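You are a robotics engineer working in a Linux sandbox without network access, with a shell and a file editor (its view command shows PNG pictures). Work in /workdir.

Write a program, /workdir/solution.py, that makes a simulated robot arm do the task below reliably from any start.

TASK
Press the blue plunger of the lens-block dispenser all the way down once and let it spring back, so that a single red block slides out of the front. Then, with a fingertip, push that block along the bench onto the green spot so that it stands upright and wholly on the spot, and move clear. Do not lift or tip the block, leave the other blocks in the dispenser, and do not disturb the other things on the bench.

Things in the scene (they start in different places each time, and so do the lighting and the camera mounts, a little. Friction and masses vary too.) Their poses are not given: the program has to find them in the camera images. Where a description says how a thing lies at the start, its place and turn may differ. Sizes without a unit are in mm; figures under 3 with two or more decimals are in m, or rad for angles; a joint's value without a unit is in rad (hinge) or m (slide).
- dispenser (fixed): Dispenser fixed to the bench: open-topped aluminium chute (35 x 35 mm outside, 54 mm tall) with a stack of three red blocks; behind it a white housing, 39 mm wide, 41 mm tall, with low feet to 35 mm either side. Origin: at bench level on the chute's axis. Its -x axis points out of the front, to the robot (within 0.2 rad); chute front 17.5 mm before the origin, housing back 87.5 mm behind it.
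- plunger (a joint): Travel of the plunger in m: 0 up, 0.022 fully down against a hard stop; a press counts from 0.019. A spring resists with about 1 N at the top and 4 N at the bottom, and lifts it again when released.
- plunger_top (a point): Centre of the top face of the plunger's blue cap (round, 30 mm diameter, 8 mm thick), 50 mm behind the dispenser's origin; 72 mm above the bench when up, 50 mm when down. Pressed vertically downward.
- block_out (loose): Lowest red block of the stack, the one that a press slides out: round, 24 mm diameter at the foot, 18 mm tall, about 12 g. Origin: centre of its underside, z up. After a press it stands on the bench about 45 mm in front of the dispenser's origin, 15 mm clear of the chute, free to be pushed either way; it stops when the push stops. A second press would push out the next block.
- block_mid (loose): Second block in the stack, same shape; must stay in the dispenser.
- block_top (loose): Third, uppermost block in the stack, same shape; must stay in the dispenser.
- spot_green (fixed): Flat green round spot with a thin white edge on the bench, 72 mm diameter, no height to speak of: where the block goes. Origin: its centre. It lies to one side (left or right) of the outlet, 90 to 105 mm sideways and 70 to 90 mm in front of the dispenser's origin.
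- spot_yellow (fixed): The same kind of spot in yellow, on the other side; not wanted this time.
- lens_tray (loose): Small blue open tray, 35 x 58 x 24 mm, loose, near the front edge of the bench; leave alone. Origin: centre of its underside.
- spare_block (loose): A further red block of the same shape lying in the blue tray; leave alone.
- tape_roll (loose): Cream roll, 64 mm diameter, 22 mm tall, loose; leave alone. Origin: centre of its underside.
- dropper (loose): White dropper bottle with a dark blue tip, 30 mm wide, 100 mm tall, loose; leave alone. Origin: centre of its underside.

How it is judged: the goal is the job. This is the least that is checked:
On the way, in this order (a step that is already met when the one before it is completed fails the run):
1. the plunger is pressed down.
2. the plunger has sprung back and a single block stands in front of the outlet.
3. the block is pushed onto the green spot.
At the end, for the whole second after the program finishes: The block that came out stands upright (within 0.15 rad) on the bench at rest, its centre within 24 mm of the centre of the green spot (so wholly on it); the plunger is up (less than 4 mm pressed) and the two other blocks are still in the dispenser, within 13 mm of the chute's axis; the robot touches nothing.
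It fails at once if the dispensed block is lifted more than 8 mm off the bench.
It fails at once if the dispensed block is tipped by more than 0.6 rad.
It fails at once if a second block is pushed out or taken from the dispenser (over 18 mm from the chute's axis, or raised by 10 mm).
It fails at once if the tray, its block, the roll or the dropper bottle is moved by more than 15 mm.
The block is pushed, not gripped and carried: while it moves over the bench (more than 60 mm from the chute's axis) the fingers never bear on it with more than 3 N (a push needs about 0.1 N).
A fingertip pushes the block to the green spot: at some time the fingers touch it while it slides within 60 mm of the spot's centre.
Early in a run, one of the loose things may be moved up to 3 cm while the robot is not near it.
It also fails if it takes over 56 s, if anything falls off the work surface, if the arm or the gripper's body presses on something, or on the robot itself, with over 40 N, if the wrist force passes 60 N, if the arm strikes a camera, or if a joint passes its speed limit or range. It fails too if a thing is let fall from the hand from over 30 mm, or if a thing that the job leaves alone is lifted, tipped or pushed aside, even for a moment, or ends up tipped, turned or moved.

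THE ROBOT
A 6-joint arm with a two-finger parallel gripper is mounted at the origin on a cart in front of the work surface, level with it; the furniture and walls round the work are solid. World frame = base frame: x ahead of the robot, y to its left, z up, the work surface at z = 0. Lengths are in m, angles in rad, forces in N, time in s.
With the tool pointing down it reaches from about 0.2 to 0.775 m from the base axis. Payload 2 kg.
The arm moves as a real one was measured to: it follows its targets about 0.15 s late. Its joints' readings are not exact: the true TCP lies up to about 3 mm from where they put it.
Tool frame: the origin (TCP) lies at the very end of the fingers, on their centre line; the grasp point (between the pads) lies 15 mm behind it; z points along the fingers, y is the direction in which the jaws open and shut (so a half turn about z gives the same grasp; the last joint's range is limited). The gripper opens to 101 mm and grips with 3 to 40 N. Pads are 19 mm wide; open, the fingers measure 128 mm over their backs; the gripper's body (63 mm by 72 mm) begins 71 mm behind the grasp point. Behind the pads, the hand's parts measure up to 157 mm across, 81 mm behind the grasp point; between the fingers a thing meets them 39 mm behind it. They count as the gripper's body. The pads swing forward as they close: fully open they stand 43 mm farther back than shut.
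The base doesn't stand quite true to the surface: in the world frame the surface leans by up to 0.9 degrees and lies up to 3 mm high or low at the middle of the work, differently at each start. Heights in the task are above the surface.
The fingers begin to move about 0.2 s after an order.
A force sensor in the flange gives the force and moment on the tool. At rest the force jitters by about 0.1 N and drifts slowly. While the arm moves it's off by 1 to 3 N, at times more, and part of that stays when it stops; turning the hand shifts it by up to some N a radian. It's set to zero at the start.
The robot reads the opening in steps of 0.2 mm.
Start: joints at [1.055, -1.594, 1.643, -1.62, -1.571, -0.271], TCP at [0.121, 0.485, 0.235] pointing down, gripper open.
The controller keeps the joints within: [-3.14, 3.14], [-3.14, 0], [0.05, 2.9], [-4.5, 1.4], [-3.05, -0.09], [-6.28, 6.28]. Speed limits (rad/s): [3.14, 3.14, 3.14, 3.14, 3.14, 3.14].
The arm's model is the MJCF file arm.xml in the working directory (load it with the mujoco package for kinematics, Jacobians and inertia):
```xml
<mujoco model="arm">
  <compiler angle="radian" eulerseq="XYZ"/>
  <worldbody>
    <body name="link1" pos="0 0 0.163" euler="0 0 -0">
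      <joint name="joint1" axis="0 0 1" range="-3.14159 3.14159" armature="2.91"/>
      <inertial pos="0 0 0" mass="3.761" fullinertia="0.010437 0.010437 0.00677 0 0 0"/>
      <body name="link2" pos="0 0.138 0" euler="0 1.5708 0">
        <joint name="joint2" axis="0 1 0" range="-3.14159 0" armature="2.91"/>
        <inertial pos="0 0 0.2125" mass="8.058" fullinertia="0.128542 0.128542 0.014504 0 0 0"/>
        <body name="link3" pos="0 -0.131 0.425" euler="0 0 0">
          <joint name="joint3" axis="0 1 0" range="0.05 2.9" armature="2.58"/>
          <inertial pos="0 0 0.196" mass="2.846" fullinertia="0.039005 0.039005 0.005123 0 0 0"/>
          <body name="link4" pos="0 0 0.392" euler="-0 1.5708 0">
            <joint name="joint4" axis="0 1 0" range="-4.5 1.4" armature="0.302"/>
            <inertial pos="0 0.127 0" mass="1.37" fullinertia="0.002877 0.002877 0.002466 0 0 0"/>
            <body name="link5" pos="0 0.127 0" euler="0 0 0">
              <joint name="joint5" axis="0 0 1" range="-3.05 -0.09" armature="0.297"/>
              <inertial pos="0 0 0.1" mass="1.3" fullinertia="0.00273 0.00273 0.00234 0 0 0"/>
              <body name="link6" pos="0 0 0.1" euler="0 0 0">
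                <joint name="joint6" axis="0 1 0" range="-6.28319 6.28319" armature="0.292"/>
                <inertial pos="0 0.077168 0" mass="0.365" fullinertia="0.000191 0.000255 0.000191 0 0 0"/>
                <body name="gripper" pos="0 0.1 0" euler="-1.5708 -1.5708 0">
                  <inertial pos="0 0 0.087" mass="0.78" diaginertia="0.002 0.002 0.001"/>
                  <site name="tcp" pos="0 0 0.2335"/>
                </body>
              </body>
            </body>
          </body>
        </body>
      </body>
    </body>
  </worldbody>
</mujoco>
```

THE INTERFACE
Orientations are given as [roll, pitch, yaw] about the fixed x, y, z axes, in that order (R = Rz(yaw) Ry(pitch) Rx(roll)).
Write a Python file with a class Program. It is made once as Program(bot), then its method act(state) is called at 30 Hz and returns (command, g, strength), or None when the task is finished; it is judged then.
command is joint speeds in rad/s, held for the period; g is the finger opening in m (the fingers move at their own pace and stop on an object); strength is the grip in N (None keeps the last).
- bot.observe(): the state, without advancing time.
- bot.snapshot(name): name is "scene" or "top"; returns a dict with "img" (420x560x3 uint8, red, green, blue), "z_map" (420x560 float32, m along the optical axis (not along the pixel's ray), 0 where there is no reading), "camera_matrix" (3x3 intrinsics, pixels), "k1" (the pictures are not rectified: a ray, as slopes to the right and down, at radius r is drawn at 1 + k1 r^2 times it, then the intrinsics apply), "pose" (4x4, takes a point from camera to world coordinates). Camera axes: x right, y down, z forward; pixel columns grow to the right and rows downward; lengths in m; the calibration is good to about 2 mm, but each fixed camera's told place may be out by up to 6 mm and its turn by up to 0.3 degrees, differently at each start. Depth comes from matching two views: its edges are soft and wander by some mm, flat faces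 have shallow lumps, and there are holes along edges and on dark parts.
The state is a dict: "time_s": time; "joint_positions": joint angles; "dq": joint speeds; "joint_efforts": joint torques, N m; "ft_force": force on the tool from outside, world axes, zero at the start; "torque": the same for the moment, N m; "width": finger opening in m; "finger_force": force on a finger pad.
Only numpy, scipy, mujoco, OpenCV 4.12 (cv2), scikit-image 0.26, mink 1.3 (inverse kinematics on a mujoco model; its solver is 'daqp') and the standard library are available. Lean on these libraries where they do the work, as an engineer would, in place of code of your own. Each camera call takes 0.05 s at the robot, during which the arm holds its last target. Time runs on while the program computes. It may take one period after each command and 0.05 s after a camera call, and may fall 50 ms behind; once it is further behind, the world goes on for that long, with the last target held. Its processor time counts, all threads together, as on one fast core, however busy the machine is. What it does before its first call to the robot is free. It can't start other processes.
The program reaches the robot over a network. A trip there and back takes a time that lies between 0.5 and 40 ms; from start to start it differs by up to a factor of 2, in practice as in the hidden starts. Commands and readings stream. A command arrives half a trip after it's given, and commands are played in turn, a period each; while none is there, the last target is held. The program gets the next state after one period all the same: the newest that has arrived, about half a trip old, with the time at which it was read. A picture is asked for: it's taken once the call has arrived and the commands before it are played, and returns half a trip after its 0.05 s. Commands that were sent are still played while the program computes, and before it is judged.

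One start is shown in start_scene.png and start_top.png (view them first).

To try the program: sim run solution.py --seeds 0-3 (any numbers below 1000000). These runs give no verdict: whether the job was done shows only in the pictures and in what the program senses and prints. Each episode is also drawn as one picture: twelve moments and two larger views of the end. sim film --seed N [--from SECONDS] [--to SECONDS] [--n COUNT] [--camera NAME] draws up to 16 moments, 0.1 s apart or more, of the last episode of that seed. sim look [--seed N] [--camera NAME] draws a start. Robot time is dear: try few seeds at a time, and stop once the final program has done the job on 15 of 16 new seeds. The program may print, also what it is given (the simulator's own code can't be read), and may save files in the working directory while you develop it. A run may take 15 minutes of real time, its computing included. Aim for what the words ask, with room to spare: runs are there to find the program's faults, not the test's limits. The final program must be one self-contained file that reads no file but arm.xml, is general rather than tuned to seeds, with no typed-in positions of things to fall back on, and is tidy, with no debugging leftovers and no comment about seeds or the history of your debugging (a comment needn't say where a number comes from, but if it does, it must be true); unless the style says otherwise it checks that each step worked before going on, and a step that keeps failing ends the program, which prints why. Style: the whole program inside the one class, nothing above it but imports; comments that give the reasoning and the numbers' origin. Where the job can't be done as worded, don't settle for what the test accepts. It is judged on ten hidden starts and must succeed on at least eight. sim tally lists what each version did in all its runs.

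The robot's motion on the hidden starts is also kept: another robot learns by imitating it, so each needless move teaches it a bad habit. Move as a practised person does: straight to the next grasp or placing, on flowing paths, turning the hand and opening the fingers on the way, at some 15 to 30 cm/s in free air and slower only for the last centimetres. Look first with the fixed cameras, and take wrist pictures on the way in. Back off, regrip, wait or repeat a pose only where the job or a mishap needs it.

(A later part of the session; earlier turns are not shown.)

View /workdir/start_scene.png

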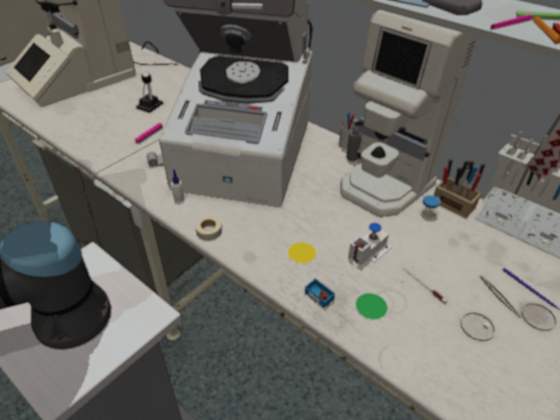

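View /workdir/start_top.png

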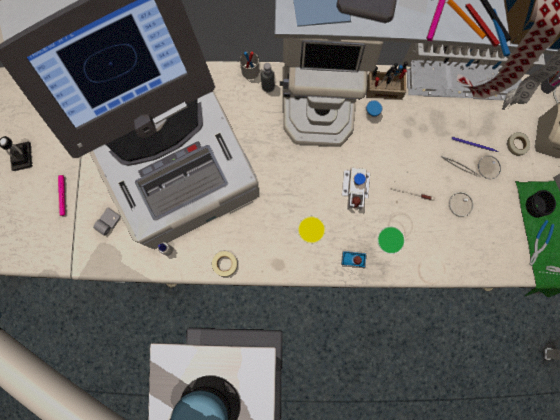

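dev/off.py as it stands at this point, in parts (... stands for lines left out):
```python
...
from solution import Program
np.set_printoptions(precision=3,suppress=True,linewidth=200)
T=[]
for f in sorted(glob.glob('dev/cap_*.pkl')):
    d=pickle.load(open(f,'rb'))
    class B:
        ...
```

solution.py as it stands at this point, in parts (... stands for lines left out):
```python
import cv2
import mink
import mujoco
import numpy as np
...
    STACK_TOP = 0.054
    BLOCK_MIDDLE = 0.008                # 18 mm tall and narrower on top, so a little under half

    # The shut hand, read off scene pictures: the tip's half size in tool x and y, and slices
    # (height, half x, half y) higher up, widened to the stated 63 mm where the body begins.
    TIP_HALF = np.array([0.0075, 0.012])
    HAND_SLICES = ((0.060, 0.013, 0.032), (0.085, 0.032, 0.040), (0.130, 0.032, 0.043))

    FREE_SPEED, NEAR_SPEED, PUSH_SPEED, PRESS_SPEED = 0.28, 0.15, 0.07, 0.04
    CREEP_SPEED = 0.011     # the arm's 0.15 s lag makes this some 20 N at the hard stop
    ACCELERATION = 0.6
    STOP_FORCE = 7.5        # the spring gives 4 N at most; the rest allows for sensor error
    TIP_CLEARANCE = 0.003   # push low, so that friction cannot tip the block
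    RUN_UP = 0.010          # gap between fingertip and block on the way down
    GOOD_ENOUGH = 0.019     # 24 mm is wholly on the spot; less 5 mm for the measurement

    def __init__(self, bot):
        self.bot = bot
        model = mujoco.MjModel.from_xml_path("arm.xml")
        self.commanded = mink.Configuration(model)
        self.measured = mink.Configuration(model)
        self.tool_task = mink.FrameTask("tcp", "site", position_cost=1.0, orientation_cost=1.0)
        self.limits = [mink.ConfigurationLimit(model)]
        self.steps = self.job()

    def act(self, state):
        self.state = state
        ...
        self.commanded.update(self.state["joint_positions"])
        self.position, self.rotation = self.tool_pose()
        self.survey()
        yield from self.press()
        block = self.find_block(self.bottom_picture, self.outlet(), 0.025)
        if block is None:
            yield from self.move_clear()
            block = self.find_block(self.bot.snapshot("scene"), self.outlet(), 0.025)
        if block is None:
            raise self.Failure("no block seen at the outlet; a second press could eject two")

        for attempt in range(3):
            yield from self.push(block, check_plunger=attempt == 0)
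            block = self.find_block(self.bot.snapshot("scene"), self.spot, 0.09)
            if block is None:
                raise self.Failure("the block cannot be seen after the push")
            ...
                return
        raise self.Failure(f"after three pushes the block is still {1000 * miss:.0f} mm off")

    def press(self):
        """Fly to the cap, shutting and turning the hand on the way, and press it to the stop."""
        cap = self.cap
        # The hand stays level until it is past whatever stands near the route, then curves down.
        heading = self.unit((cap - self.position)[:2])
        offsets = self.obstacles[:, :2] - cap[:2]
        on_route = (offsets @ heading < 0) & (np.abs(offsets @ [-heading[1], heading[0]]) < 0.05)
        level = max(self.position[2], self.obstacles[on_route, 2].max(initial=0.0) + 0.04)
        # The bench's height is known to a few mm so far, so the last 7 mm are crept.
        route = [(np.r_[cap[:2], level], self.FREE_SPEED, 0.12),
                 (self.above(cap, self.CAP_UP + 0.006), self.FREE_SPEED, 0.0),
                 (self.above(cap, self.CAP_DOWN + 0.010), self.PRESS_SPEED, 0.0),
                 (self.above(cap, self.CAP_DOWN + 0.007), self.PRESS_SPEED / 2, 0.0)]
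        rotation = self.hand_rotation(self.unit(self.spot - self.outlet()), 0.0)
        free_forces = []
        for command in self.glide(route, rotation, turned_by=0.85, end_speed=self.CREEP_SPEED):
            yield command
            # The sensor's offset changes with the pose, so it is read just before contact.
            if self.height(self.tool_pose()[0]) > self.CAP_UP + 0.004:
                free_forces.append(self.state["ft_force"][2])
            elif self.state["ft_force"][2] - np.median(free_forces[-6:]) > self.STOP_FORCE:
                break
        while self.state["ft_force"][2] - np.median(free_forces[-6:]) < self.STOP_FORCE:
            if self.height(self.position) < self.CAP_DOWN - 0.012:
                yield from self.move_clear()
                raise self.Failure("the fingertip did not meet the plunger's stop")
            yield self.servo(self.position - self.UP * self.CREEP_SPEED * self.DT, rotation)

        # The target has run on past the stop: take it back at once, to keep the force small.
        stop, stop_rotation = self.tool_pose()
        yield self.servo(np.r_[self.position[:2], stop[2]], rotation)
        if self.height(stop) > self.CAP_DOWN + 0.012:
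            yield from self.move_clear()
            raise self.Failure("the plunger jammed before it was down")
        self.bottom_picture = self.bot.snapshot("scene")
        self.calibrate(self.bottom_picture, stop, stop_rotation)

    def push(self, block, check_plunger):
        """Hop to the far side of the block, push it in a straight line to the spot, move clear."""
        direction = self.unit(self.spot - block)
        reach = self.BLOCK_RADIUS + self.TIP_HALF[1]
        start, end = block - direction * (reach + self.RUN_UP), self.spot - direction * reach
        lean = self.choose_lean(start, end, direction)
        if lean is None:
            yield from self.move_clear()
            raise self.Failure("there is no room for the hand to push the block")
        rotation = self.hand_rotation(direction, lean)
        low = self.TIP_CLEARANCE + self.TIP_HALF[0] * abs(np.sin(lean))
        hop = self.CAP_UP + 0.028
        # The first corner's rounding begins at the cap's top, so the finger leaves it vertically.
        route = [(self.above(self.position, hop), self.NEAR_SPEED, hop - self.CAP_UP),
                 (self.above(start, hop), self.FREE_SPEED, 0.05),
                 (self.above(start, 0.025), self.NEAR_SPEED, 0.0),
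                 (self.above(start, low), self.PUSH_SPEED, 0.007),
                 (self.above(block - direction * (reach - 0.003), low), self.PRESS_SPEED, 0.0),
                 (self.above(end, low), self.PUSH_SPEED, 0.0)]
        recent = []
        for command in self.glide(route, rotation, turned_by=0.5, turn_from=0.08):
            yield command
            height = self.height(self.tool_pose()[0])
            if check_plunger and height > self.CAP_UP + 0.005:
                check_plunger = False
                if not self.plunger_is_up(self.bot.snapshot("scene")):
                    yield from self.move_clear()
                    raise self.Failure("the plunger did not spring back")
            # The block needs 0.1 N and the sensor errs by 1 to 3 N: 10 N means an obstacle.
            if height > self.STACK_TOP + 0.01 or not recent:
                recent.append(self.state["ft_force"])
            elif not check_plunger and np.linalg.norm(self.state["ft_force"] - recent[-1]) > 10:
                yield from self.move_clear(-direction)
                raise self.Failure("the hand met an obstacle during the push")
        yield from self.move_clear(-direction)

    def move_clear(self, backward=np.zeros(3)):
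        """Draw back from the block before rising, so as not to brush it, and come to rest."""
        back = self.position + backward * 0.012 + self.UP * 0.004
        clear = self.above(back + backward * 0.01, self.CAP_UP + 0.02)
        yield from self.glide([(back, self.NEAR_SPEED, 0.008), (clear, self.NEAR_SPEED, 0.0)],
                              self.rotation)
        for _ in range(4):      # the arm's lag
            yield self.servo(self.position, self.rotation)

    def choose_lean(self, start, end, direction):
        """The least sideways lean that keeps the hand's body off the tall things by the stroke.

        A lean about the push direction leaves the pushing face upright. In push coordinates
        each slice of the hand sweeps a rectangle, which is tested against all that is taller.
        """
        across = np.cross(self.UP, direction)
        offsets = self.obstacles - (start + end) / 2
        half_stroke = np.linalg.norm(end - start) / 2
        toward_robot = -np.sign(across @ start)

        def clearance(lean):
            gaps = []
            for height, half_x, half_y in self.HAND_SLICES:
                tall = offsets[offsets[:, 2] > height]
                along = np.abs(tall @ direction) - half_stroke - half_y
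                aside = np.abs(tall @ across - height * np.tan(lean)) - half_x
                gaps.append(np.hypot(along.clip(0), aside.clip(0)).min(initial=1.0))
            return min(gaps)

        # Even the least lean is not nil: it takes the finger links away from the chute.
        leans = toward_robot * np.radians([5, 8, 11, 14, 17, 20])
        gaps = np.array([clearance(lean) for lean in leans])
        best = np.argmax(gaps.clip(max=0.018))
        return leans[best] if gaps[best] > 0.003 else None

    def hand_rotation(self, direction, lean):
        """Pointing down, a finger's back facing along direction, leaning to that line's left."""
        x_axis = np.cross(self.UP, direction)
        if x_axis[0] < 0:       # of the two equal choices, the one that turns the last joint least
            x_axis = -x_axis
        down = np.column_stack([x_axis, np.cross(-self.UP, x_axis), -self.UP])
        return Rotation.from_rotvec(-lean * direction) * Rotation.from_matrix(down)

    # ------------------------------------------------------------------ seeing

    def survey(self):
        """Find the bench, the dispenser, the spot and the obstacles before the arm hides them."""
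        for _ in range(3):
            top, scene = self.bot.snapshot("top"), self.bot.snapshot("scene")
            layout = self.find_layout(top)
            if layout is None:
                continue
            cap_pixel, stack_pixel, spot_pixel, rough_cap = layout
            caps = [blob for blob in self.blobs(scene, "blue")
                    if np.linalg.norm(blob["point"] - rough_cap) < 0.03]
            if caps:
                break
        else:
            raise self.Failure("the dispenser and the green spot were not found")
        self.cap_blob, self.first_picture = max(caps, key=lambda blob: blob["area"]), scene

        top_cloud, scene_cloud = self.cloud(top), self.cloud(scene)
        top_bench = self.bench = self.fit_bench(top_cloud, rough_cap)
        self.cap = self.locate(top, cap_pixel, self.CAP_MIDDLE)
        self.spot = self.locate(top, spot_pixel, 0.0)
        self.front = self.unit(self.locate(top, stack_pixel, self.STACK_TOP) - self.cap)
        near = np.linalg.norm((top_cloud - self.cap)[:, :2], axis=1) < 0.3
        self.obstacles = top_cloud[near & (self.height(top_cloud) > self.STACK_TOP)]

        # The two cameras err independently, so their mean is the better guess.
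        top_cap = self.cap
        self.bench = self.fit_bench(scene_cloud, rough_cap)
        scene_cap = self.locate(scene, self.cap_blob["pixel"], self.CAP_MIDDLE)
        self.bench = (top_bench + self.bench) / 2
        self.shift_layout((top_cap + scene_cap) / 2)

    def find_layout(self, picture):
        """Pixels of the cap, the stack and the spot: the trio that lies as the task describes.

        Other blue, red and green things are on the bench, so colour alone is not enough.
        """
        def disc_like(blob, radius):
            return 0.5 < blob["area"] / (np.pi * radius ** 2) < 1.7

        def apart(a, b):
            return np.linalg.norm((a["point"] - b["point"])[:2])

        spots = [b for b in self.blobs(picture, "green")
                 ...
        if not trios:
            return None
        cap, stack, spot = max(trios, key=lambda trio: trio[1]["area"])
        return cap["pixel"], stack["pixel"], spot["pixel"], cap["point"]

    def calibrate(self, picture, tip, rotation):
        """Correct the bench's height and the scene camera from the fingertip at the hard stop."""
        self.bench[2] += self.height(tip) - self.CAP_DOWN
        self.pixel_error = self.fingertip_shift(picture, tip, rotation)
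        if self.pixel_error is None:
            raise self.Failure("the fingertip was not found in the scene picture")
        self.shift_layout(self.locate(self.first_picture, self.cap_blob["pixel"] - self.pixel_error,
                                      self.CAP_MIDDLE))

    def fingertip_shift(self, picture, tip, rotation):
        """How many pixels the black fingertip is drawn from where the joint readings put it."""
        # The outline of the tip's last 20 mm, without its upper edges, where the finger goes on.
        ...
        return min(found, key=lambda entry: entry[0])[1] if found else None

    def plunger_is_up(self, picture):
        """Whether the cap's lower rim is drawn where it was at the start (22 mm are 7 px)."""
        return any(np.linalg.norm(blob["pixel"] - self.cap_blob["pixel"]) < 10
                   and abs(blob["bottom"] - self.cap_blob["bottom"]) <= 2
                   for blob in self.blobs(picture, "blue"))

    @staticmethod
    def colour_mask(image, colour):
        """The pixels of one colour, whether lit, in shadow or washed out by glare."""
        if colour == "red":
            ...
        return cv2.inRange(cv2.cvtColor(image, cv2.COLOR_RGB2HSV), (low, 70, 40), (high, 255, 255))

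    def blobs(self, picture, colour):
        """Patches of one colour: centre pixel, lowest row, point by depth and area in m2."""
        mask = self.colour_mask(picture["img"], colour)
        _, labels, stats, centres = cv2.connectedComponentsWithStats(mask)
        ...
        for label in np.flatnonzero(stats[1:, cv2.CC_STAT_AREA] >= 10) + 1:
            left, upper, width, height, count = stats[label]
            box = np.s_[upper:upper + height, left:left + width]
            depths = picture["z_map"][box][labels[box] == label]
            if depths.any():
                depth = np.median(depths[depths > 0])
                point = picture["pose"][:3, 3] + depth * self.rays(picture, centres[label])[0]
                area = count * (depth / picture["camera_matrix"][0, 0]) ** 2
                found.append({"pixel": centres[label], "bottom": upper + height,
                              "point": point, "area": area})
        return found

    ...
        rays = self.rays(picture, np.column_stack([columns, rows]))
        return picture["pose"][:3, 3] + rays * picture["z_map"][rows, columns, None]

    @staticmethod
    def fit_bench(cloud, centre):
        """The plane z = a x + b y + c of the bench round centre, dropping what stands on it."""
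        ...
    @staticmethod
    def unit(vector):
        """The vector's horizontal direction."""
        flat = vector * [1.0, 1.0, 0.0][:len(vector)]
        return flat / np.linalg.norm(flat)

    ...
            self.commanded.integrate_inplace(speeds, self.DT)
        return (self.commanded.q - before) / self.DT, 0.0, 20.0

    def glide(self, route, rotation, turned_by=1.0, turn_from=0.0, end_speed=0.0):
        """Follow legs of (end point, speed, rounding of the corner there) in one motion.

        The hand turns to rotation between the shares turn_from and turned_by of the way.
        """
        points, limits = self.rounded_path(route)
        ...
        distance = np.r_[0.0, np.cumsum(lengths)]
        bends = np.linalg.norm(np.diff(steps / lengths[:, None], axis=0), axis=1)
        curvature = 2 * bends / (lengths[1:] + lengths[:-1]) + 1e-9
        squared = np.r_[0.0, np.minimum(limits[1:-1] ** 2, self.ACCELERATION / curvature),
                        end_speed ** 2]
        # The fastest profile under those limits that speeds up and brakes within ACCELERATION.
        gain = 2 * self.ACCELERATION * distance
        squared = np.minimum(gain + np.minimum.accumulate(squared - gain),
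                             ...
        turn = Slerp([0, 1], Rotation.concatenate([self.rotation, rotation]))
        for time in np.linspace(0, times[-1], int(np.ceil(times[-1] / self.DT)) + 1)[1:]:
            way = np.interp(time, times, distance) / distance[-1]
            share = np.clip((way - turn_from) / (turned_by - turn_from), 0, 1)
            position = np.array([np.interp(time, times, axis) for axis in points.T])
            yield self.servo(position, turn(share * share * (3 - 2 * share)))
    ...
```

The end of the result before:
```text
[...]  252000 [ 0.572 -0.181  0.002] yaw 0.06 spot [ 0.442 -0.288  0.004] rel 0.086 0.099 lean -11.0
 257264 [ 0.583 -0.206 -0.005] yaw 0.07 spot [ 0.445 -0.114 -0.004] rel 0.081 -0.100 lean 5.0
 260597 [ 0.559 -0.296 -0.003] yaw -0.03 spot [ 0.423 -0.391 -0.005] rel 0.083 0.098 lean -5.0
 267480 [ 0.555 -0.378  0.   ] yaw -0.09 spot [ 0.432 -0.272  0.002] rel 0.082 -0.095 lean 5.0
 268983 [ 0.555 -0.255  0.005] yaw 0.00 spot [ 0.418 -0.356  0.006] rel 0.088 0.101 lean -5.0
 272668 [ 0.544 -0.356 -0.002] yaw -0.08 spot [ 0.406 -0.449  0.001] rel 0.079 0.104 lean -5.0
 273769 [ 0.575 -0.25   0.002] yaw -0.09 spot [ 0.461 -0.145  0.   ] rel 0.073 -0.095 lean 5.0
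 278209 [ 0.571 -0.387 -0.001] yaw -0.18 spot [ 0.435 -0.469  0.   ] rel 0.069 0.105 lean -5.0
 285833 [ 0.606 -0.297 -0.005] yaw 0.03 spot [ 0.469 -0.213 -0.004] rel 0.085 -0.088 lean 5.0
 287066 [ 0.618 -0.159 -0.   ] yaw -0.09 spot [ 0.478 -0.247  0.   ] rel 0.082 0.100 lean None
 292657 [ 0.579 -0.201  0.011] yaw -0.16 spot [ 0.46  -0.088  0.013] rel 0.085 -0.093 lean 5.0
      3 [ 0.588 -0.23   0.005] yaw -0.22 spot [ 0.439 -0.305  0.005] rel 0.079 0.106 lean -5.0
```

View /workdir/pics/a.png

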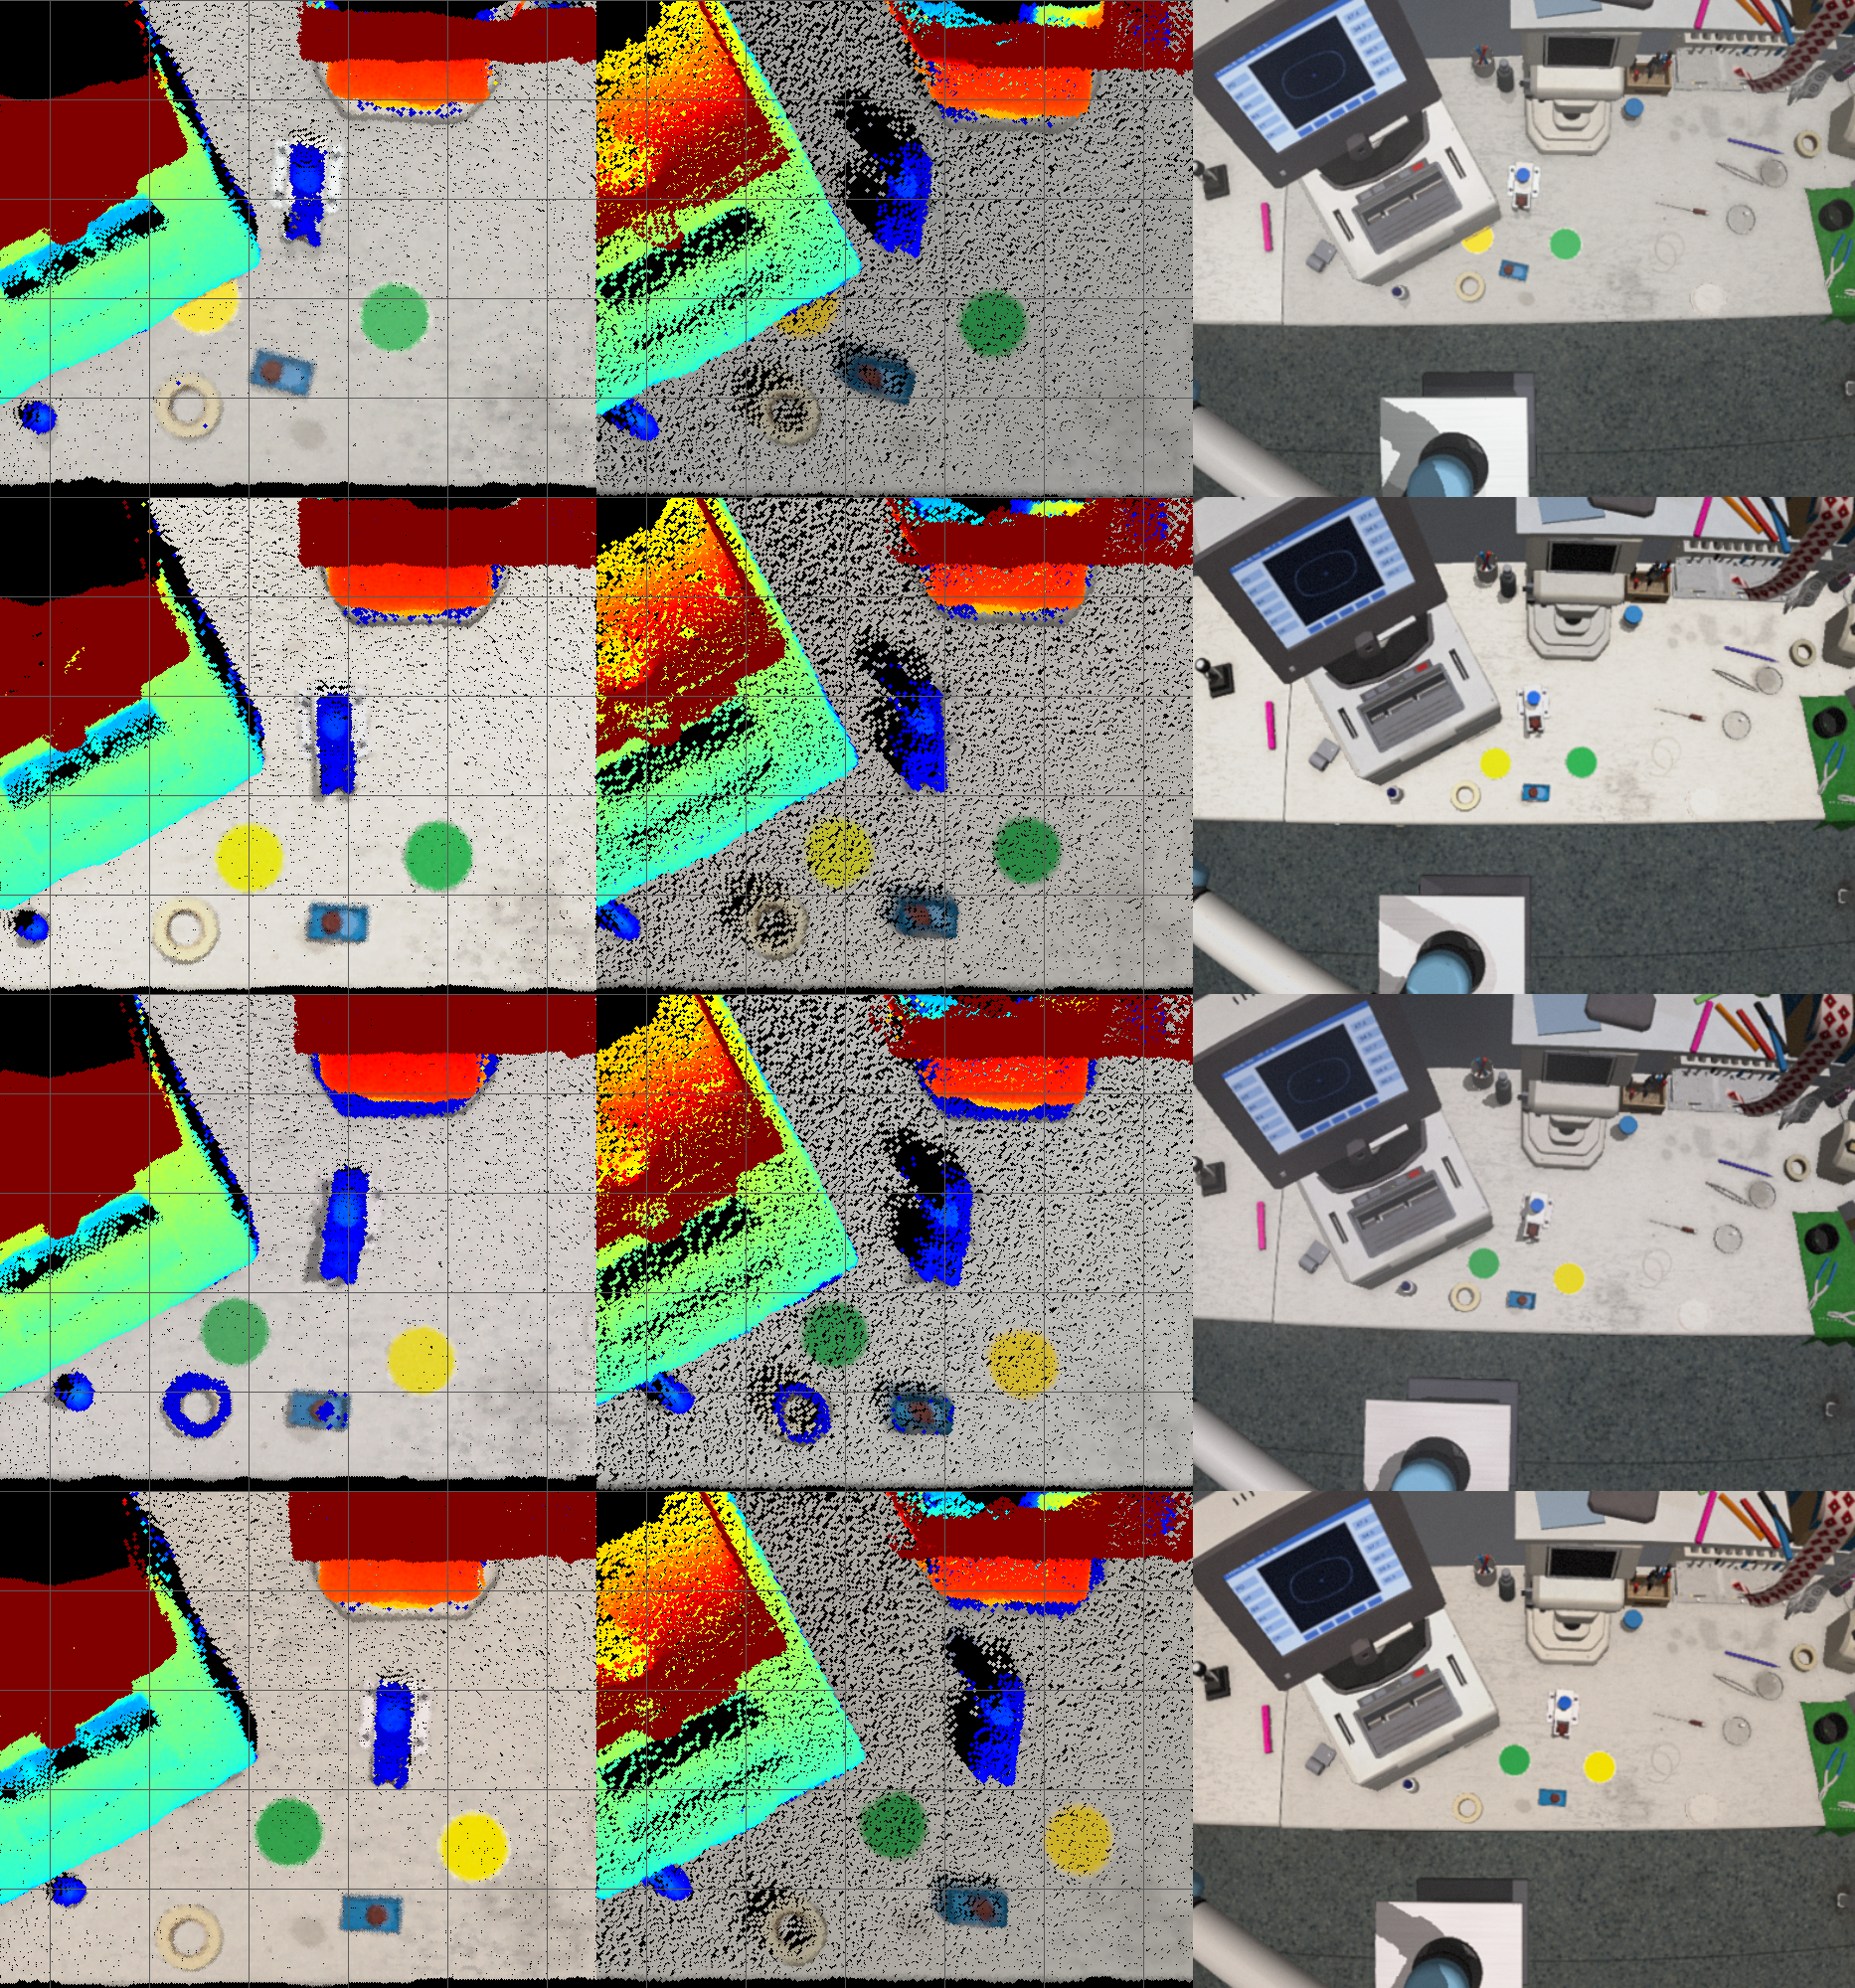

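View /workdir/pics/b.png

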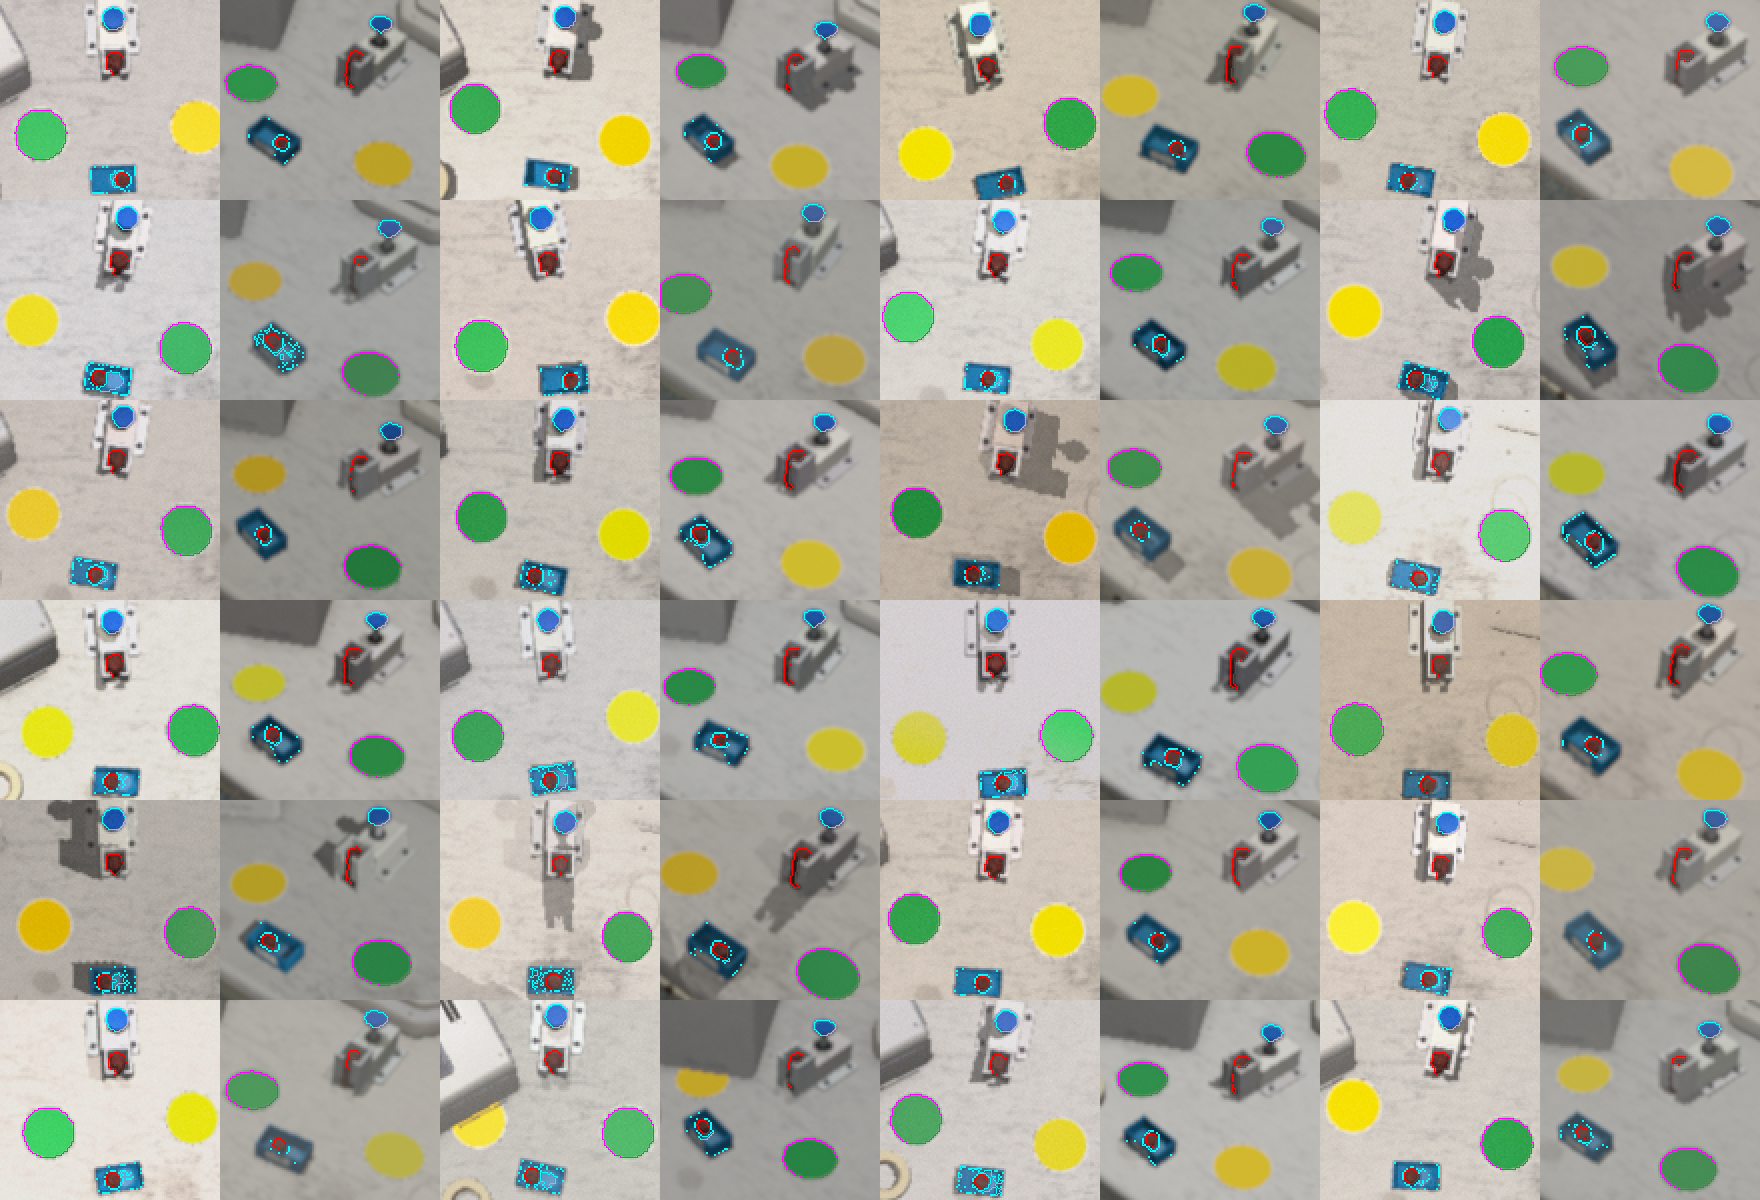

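```bash
cd /workdir; python - <<'E'
s=open('solution.py').read()
def rep(a,b):
    global s
    assert a in s,a
    s=s.replace(a,b)
def between(a,b,new):
    global s
    i=s.index(a);j=s.index(b,i);s=s[:i]+new+s[j:]
rep("import cv2\n","import itertools\n\nimport cv2\n")
between("    # The shut hand, read off","    def __init__",'''    # The shut hand, read off scene pictures: the tip's half size in tool x and y, and slices
    # (distance from the tip, half x, half y), widened to the stated 63 mm where the body begins.
    TIP_HALF = np.array([0.0075, 0.012])
    HAND_SLICES = np.array([[0.0, 0.0095, 0.012], [0.030, 0.010, 0.016], [0.045, 0.013, 0.029],
                            [0.085, 0.032, 0.037], [0.130, 0.032, 0.043]])

    FREE_SPEED, NEAR_SPEED, PUSH_SPEED, TOUCH_SPEED = 0.28, 0.15, 0.07, 0.04
    CREEP_SPEED = 0.011     # with the arm's 0.15 s lag, this gave under 20 N at the hard stop
    ACCELERATION = 0.6
    STOP_FORCE = 9.0        # the spring gives 4 N at most; the rest allows for sensor error
    BUMP_FORCE = 12.0       # the block needs 0.1 N; the moving, turning sensor errs by several
    HOP_HEIGHT = 0.100      # clears the raised cap by 28 mm
    TIP_CLEARANCE = 0.003   # push low, so that friction cannot tip the block
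    RUN_UP = 0.007          # gap between fingertip and block on the way down
    WANTED_GAP, LEAST_GAP = 0.015, 0.002    # between the hand and tall things
    GOOD_ENOUGH = 0.020     # 24 mm is wholly on the spot; less 4 mm for the measurement

''')
rep("        self.steps = self.job()\n","        self.speed = 0.0        # with which the last motion handed over to the next\n        self.steps = self.job()\n")
between("        yield from self.press()\n","            block = self.find_block(self.bot.snapshot(\"scene\"), self.spot",'''        yield from self.press()
        block = yield from self.release()
        for _ in range(3):
            yield from self.push(block)
''')
between("    def press(self)","    # ------------------------------------------------------------------ seeing",'''    def press(self):
        """Fly to the cap, shutting and turning the hand on the way, and press it to the stop."""
        bottom = self.above(self.cap, self.CAP_DOWN)
        # The hand already takes the heading that the push will need.
        _, rotation, _ = self.roomiest([(bottom, bottom, self.unit(self.spot - self.outlet()))],
                                       sideways=(0, -7, 7, -14, 14), job="press the plunger")
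        # It stays level until it is past whatever stands near the route, then curves down.
        heading = self.unit(self.cap - self.position)
        offsets = self.obstacles - self.cap
        on_route = (offsets @ heading < 0) & (np.abs(offsets @ np.cross(self.UP, heading)) < 0.05)
        level = max(self.position[2], self.obstacles[on_route, 2].max(initial=0.0) + 0.04)
        # The bench's height is known only to a few mm so far, so the last 6 mm are crept.
        down = self.CAP_DOWN + self.corner_drop(rotation)
        route = [(np.r_[self.cap[:2], level], self.FREE_SPEED, 0.12),
                 (self.above(self.cap, down + 0.028), self.FREE_SPEED, 0.0),
                 (self.above(self.cap, down + 0.009), self.TOUCH_SPEED, 0.0),
                 (self.above(self.cap, down + 0.006), self.TOUCH_SPEED / 2, 0.0)]
        motion = itertools.chain(
            self.glide(route, rotation, turned_by=0.85, end_speed=self.CREEP_SPEED),
            self.creep_down_to(down - 0.012))
        free_forces = []
        while True:
            # The sensor's offset changes with the pose, so it is read just before contact.
            force = self.state["ft_force"][2]
            if self.height(self.tool_pose()[0]) > down + 0.026:
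                free_forces.append(force)
            elif force - np.median(free_forces[-6:]) > self.STOP_FORCE:
                break
            command = next(motion, None)
            if command is None:
                yield from self.give_up("the fingertip did not meet the plunger's stop")
            yield command

        # The target has run on past the stop: take it back at once, to keep the force small.
        tip, tip_rotation = self.tool_pose()
        self.speed = 0.0
        yield self.servo(np.r_[self.position[:2], tip[2]], rotation)
        if self.height(tip) > down + 0.011:
            yield from self.give_up("the fingertip was stopped before the plunger was down")
        if not self.calibrate(self.bot.snapshot("scene"), tip, tip_rotation):
            yield from self.give_up("the fingertip was not found in the scene picture")

    def release(self):
        """Let the plunger up and, in passing, check it and find the block. Returns the block."""
        behind_block = self.outlet() - 0.03 * self.unit(self.spot - self.outlet())
        # The corner's rounding begins at the cap's top, so the finger leaves it vertically.
        rounding = self.HOP_HEIGHT - self.CAP_UP
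        corner = self.above(self.position, self.HOP_HEIGHT)
        onward = corner + rounding * self.unit(behind_block - corner)
        yield from self.glide([(corner, self.NEAR_SPEED, rounding), (onward, self.NEAR_SPEED, 0.0)],
                              self.rotation, end_speed=0.1)
        for _ in range(3):
            picture = self.bot.snapshot("scene")
            block = self.find_block(picture, self.outlet(), 0.025)
            if not self.plunger_is_up(picture):
                trouble = "the plunger did not spring back"
            elif block is None:
                trouble = "no block is seen at the outlet, and a second press might eject two"
            else:
                return block
            yield from self.rest()
        raise self.Failure(trouble)

    def push(self, block):
        """Drop behind the block, push it in a straight line to the spot and move clear."""
        reach = self.BLOCK_RADIUS + self.TIP_HALF[1]
        # The aim is the spot's centre; where the hand has no room there, a little nearer the robot.
        strokes = []
        for offset in (0.0, 0.006, 0.012):
            goal = self.spot - offset * self.unit(self.spot)
            direction = self.unit(goal - block)
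            strokes.append((block - direction * (reach + self.RUN_UP), goal - direction * reach,
                            direction))
        try:
            # Even the least lean is not nil: it takes the finger links away from the chute.
            (start, end, direction), rotation, _ = self.roomiest(
                strokes, sideways=(5, 9, 13, 17, 21), job="push the block")
        except self.Failure as failure:
            yield from self.give_up(failure)
        low = self.TIP_CLEARANCE + self.corner_drop(rotation)
        route = [(self.above(start, self.HOP_HEIGHT), self.FREE_SPEED, 0.05),
                 (self.above(start, low + 0.02), self.NEAR_SPEED, 0.0),
                 (self.above(start, low), self.PUSH_SPEED, self.RUN_UP),
                 (self.above(start + direction * (self.RUN_UP + 0.004), low), self.TOUCH_SPEED, 0.0),
                 (self.above(end, low), self.PUSH_SPEED, 0.0)]
        free_force = self.state["ft_force"]
        for command in self.glide(route, rotation, turned_by=0.4):
            yield command
            if np.linalg.norm(self.state["ft_force"] - free_force) > self.BUMP_FORCE:
                print("The hand met an obstacle; backing off to look again.")
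                self.speed = 0.0
                yield self.servo(self.tool_pose()[0], self.rotation)
                break
        yield from self.move_clear(-direction)

    def move_clear(self, backward=np.zeros(3)):
        """Draw back from the block while rising, so as not to brush it, and come to rest."""
        back = self.position + 0.010 * backward + 0.005 * self.UP
        clear = self.above(back, max(0.08, self.height(back) + 0.03))
        yield from self.glide([(back, self.NEAR_SPEED, 0.008), (clear, self.NEAR_SPEED, 0.0)],
                              self.rotation)
        yield from self.rest()

    def give_up(self, reason):
        yield from self.move_clear()
        raise self.Failure(reason)

    # ------------------------------------------------------------------ room for the hand

    def roomiest(self, strokes, sideways, job):
        """Of strokes (start, end, direction) and leans, the plainest that leaves the hand room.

        A tall instrument can stand right beside the dispenser or the spot. A lean toward the
        robot (sideways, in degrees) is preferred, as it leaves the pushing face upright. The
        costs say how much gap, in m, a lean or a later stroke must gain to be worth it.
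        """
        options = [(0.0001 * abs(aside) + 0.0002 * abs(ahead) + 0.002 * index, index, aside, ahead)
                   for index in range(len(strokes)) for aside in sideways
                   for ahead in (0, -7, 7, -14, 14)]
        middle = (strokes[0][0] + strokes[0][1]) / 2
        near = self.obstacles[np.linalg.norm((self.obstacles - middle)[:, :2], axis=1) < 0.14]
        best_score, best = -np.inf, None
        for cost, index, aside, ahead in sorted(options):
            if self.WANTED_GAP - cost <= best_score:
                break
            rotation = self.hand_rotation(strokes[index][2], np.radians(aside), np.radians(ahead))
            gap = self.gap(near, *strokes[index], rotation)
            if gap >= self.LEAST_GAP and min(gap, self.WANTED_GAP) - cost > best_score:
                best_score, best = min(gap, self.WANTED_GAP) - cost, (strokes[index], rotation, gap)
        if best is None:
            raise self.Failure(f"there is no room for the hand to {job}")
        return best

    def gap(self, obstacles, start, end, direction, rotation):
        """Each slice of the hand sweeps a rectangle; its least distance to anything taller."""
        frame = np.array([direction, np.cross(self.UP, direction), self.UP])
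        axes = frame @ rotation.as_matrix()
        centres = -self.HAND_SLICES[:, :1] * axes[:, 2]
        halves = self.HAND_SLICES[:, 1:] @ np.abs(axes[:, :2]).T
        halves[:, 0] += np.linalg.norm(end - start) / 2
        offsets = ((obstacles - (start + end) / 2) @ frame.T)[:, None] - centres
        outside = (np.abs(offsets) - halves).clip(0)
        taller = offsets[..., 2] > -halves[:, 2] - self.WANTED_GAP
        return np.hypot(outside[..., 0], outside[..., 1])[taller].min(initial=1.0)

    def hand_rotation(self, direction, aside, ahead):
        """Pointing down with a finger's back facing along direction, then leant."""
        left = np.cross(self.UP, direction)
        # Of the two equal headings, the one with tool x away from the robot turns the wrist least.
        side = 1.0 if left[0] > 0 else -1.0
        down = np.column_stack([side * left, side * direction, -self.UP])
        return (Rotation.from_rotvec(ahead * left) * Rotation.from_rotvec(side * aside * direction)
                * Rotation.from_matrix(down))

    def corner_drop(self, rotation):
        """How far the lowest corner of a leaning fingertip lies below the TCP."""
        return np.abs(rotation.as_matrix()[2, :2]) @ self.TIP_HALF

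''')
rep('''        self.obstacles = top_cloud[near & (self.height(top_cloud) > self.STACK_TOP)]
''','''        # Only what is taller than the dispenser, whose own shape the motions allow for.
        self.obstacles = top_cloud[near & (self.height(top_cloud) > self.CAP_UP + 0.012)]
''')
rep('''self.cap_blob, self.first_picture = max(caps, key=lambda blob: blob["area"]), scene''','''self.first_picture = scene
        self.cap_pixel = max(caps, key=lambda blob: blob["area"])["pixel"]''')
s=s.replace('self.cap_blob["pixel"]','self.cap_pixel')
rep('''        return cap["pixel"], stack["pixel"], spot["pixel"], cap["point"]''','''        # The enclosing circle keeps its centre even where an instrument covers part of the spot.
        spot_pixel = np.array(cv2.minEnclosingCircle(spot["pixels"])[0])
        return cap["pixel"], stack["pixel"], spot_pixel, cap["point"]''')
between("        self.bench[2] += self.height(tip)","    def fingertip_shift",'''        self.bench[2] += self.height(tip) - self.corner_drop(rotation) - self.CAP_DOWN
        self.pixel_error = self.fingertip_shift(picture, tip, rotation)
        if self.pixel_error is None:
            return False
        self.shift_layout(self.locate(self.first_picture, self.cap_pixel - self.pixel_error,
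                                      self.CAP_MIDDLE))
        return True

''')
between('''        """Whether the cap's lower rim''',"    @staticmethod\n    def colour_mask",'''        """Whether the cap is drawn where it was at the start (its 22 mm of travel are 7 px)."""
        return any(np.linalg.norm(blob["pixel"] - self.cap_pixel) < 2.5
                   for blob in self.blobs(picture, "blue"))

''')
rep("centre pixel, lowest row, point by depth and area in m2","their pixels, centre pixel, point by depth and area in m2")
rep('''            depths = picture["z_map"][box][labels[box] == label]
''','''            inside = labels[box] == label
            depths = picture["z_map"][box][inside]
''')
rep('''                found.append({"pixel": centres[label], "bottom": upper + height,
                              "point": point, "area": area})''','''                pixels = (np.argwhere(inside)[:, ::-1] + [left, upper]).astype(np.float32)
                found.append({"pixels": pixels, "pixel": centres[label], "point": point,
                              "area": area})''')
rep("flat = vector * [1.0, 1.0, 0.0][:len(vector)]","flat = vector * [1.0, 1.0, 0.0]")
rep('''    def glide(self, route, rotation, turned_by=1.0, turn_from=0.0, end_speed=0.0):''','''    def rest(self):
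        """Hold the target until the lagging arm has caught up."""
        self.speed = 0.0
        for _ in range(4):
            yield self.servo(self.position, self.rotation)

    def creep_down_to(self, height):
        while self.height(self.position) > height:
            yield self.servo(self.position - self.UP * self.CREEP_SPEED * self.DT, self.rotation)

    def glide(self, route, rotation, turned_by=1.0, end_speed=0.0):''')
rep("The hand turns to rotation between the shares turn_from and turned_by of the way.","The hand turns to rotation over the share turned_by of the way.")
rep('''        squared = np.r_[0.0, np.minimum(limits[1:-1] ** 2, self.ACCELERATION / curvature),
                        end_speed ** 2]
''','''        squared = np.r_[self.speed ** 2,
                        np.minimum(limits[1:-1] ** 2, self.ACCELERATION / curvature),
                        end_speed ** 2]
        self.speed = end_speed
''')
rep("share = np.clip((way - turn_from) / (turned_by - turn_from), 0, 1)","share = min(way / turned_by, 1.0)")
open('solution.py','w').write(s)
E
cat > dev/mc.py <<'E'
import sys,pickle,time,glob,numpy as np,cv2
sys.path.insert(0,'.')
from solution import Program
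np.set_printoptions(precision=3,suppress=True,linewidth=200)
def plan(p):
    out=[];orig=p.roomiest
    def r(*a,**k):
        t=time.time()
        try:b=orig(*a,**k)
        except p.Failure: out.append(None);raise
        out.append(('up',(-np.degrees(np.arcsin(b[1].as_matrix()[:2,2]))).round(),'stroke',[x is b[0] for x in a[0]].index(True),'gap',round(b[2]*1e3),'ms',round(1e3*(time.time()-t))));return b
    p.roomiest=r
    for g in (p.press(),p.push(p.outlet())):
        try: next(g)
        except p.Failure: pass
    del p.roomiest
    return out
for f in sorted(glob.glob('dev/cap_*.pkl')):
    d=pickle.load(open(f,'rb'))
    class B:
        def snapshot(s,n): return d[n]
    p=Program(B());c=p.act(d['state']);print(f[8:-4],p.cap,*plan(p))
    if '287066' in f: q=p
p=q;rng=np.random.default_rng(0);bad=0;tight=0;N=300
for i in range(N):
    o=np.r_[rng.uniform(.49,.57),rng.uniform(-.39,-.15),0];y=rng.uniform(-.2,.2);p.front=-np.r_[np.cos(y),np.sin(y),0];p.cap=o-.05*p.front
    sd=rng.choice([-1,1]);p.spot=o+p.front*rng.uniform(.07,.09)+sd*np.cross(p.UP,p.front)*rng.uniform(.09,.105)
    r=plan(p)
    if None in r: bad+=1;print('bad',o,y,sd,[x is None for x in r])
    elif min(x[5] for x in r)<8: tight+=1
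print(bad/N,tight/N)
E
python dev/mc.py
```

```text
0 [ 0.609 -0.218 -0.002] ('up', array([-0., -0.]), 'stroke', 0, 'gap', 30, 'ms', 1) ('up', array([-5., -2.]), 'stroke', 0, 'gap', 30, 'ms', 0)
1 [ 0.596 -0.234  0.   ] ('up', array([-0., -0.]), 'stroke', 0, 'gap', 54, 'ms', 1) ('up', array([-13.,  -1.]), 'stroke', 0, 'gap', 16, 'ms', 1)
2 [ 0.59  -0.236 -0.005] ('up', array([-0.,  0.]), 'stroke', 0, 'gap', 68, 'ms', 1) ('up', array([-5.,  1.]), 'stroke', 0, 'gap', 1000, 'ms', 0)
228527 [ 0.546 -0.31  -0.004] ('up', array([-0., -0.]), 'stroke', 0, 'gap', 1000, 'ms', 0) ('up', array([-5., -1.]), 'stroke', 0, 'gap', 1000, 'ms', 0)
235124 [ 0.605 -0.286  0.002] ('up', array([-0.,  0.]), 'stroke', 0, 'gap', 28, 'ms', 1) ('up', array([-4.,  3.]), 'stroke', 0, 'gap', 1000, 'ms', 0)
241643 [ 0.548 -0.236  0.002] ('up', array([-0., -0.]), 'stroke', 0, 'gap', 85, 'ms', 0) ('up', array([-4., -3.]), 'stroke', 0, 'gap', 1000, 'ms', 0)
242184 [ 0.582 -0.243  0.002] ('up', array([-0., -0.]), 'stroke', 0, 'gap', 62, 'ms', 1) ('up', array([-5., -1.]), 'stroke', 0, 'gap', 35, 'ms', 0)
244310 [ 0.544 -0.334 -0.003] ('up', array([-0.,  0.]), 'stroke', 0, 'gap', 89, 'ms', 0) ('up', array([-4.,  3.]), 'stroke', 0, 'gap', 1000, 'ms', 0)
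244522 [ 0.579 -0.244 -0.004] ('up', array([-0.,  0.]), 'stroke', 0, 'gap', 60, 'ms', 1) ('up', array([-5.,  2.]), 'stroke', 0, 'gap', 1000, 'ms', 0)
249887 [ 0.573 -0.259  0.001] ('up', array([-0., -0.]), 'stroke', 0, 'gap', 73, 'ms', 1) ('up', array([-5., -1.]), 'stroke', 0, 'gap', 58, 'ms', 0)
250897 [ 0.556 -0.342  0.008] ('up', array([-0., -0.]), 'stroke', 0, 'gap', 100, 'ms', 0) ('up', array([-5., -1.]), 'stroke', 0, 'gap', 1000, 'ms', 0)
251185 [ 0.557 -0.384 -0.004] ('up', array([-0.,  0.]), 'stroke', 0, 'gap', 1000, 'ms', 0) ('up', array([-5.,  2.]), 'stroke', 0, 'gap', 1000, 'ms', 0)
252000 [ 0.572 -0.181  0.002] ('up', array([-0.,  0.]), 'stroke', 0, 'gap', 30, 'ms', 1) ('up', array([-5.,  2.]), 'stroke', 0, 'gap', 18, 'ms', 0)
257264 [ 0.583 -0.206 -0.005] ('up', array([-0., -0.]), 'stroke', 0, 'gap', 53, 'ms', 1) ('up', array([-5., -2.]), 'stroke', 0, 'gap', 50, 'ms', 0)
260597 [ 0.559 -0.296 -0.003] ('up', array([-0.,  0.]), 'stroke', 0, 'gap', 75, 'ms', 0) ('up', array([-5.,  2.]), 'stroke', 0, 'gap', 1000, 'ms', 0)
267480 [ 0.555 -0.378  0.   ] ('up', array([-0., -0.]), 'stroke', 0, 'gap', 1000, 'ms', 0) ('up', array([-5., -1.]), 'stroke', 0, 'gap', 1000, 'ms', 0)
268983 [ 0.555 -0.255  0.005] ('up', array([-0.,  0.]), 'stroke', 0, 'gap', 82, 'ms', 0) ('up', array([-5.,  2.]), 'stroke', 0, 'gap', 1000, 'ms', 0)
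272668 [ 0.544 -0.356 -0.002] ('up', array([-0.,  0.]), 'stroke', 0, 'gap', 1000, 'ms', 0) ('up', array([-5.,  2.]), 'stroke', 0, 'gap', 1000, 'ms', 0)
273769 [ 0.575 -0.25   0.002] ('up', array([-0., -0.]), 'stroke', 0, 'gap', 74, 'ms', 0) ('up', array([-5., -1.]), 'stroke', 0, 'gap', 52, 'ms', 0)
278209 [ 0.571 -0.387 -0.001] ('up', array([-0.,  0.]), 'stroke', 0, 'gap', 87, 'ms', 0) ('up', array([-5.,  2.]), 'stroke', 0, 'gap', 1000, 'ms', 0)
285833 [ 0.606 -0.297 -0.005] ('up', array([-0., -0.]), 'stroke', 0, 'gap', 37, 'ms', 1) ('up', array([-4., -2.]), 'stroke', 0, 'gap', 1000, 'ms', 0)
287066 [ 0.618 -0.159 -0.   ] ('up', array([-0.,  0.]), 'stroke', 0, 'gap', 30, 'ms', 1) None
292657 [ 0.579 -0.201  0.011] ('up', array([-0., -0.]), 'stroke', 0, 'gap', 62, 'ms', 1) ('up', array([-5., -1.]), 'stroke', 0, 'gap', 28, 'ms', 1)
3 [ 0.588 -0.23   0.005] ('up', array([-0.,  0.]), 'stroke', 0, 'gap', 57, 'ms', 1) ('up', array([-4.,  3.]), 'stroke', 0, 'gap', 31, 'ms', 0)
bad [ 0.568 -0.16   0.   ] -0.14049439510700085 1 [False, True]
bad [ 0.569 -0.159  0.   ] -0.19880954523959865 -1 [False, True]
0.006666666666666667 0.0033333333333333335
```

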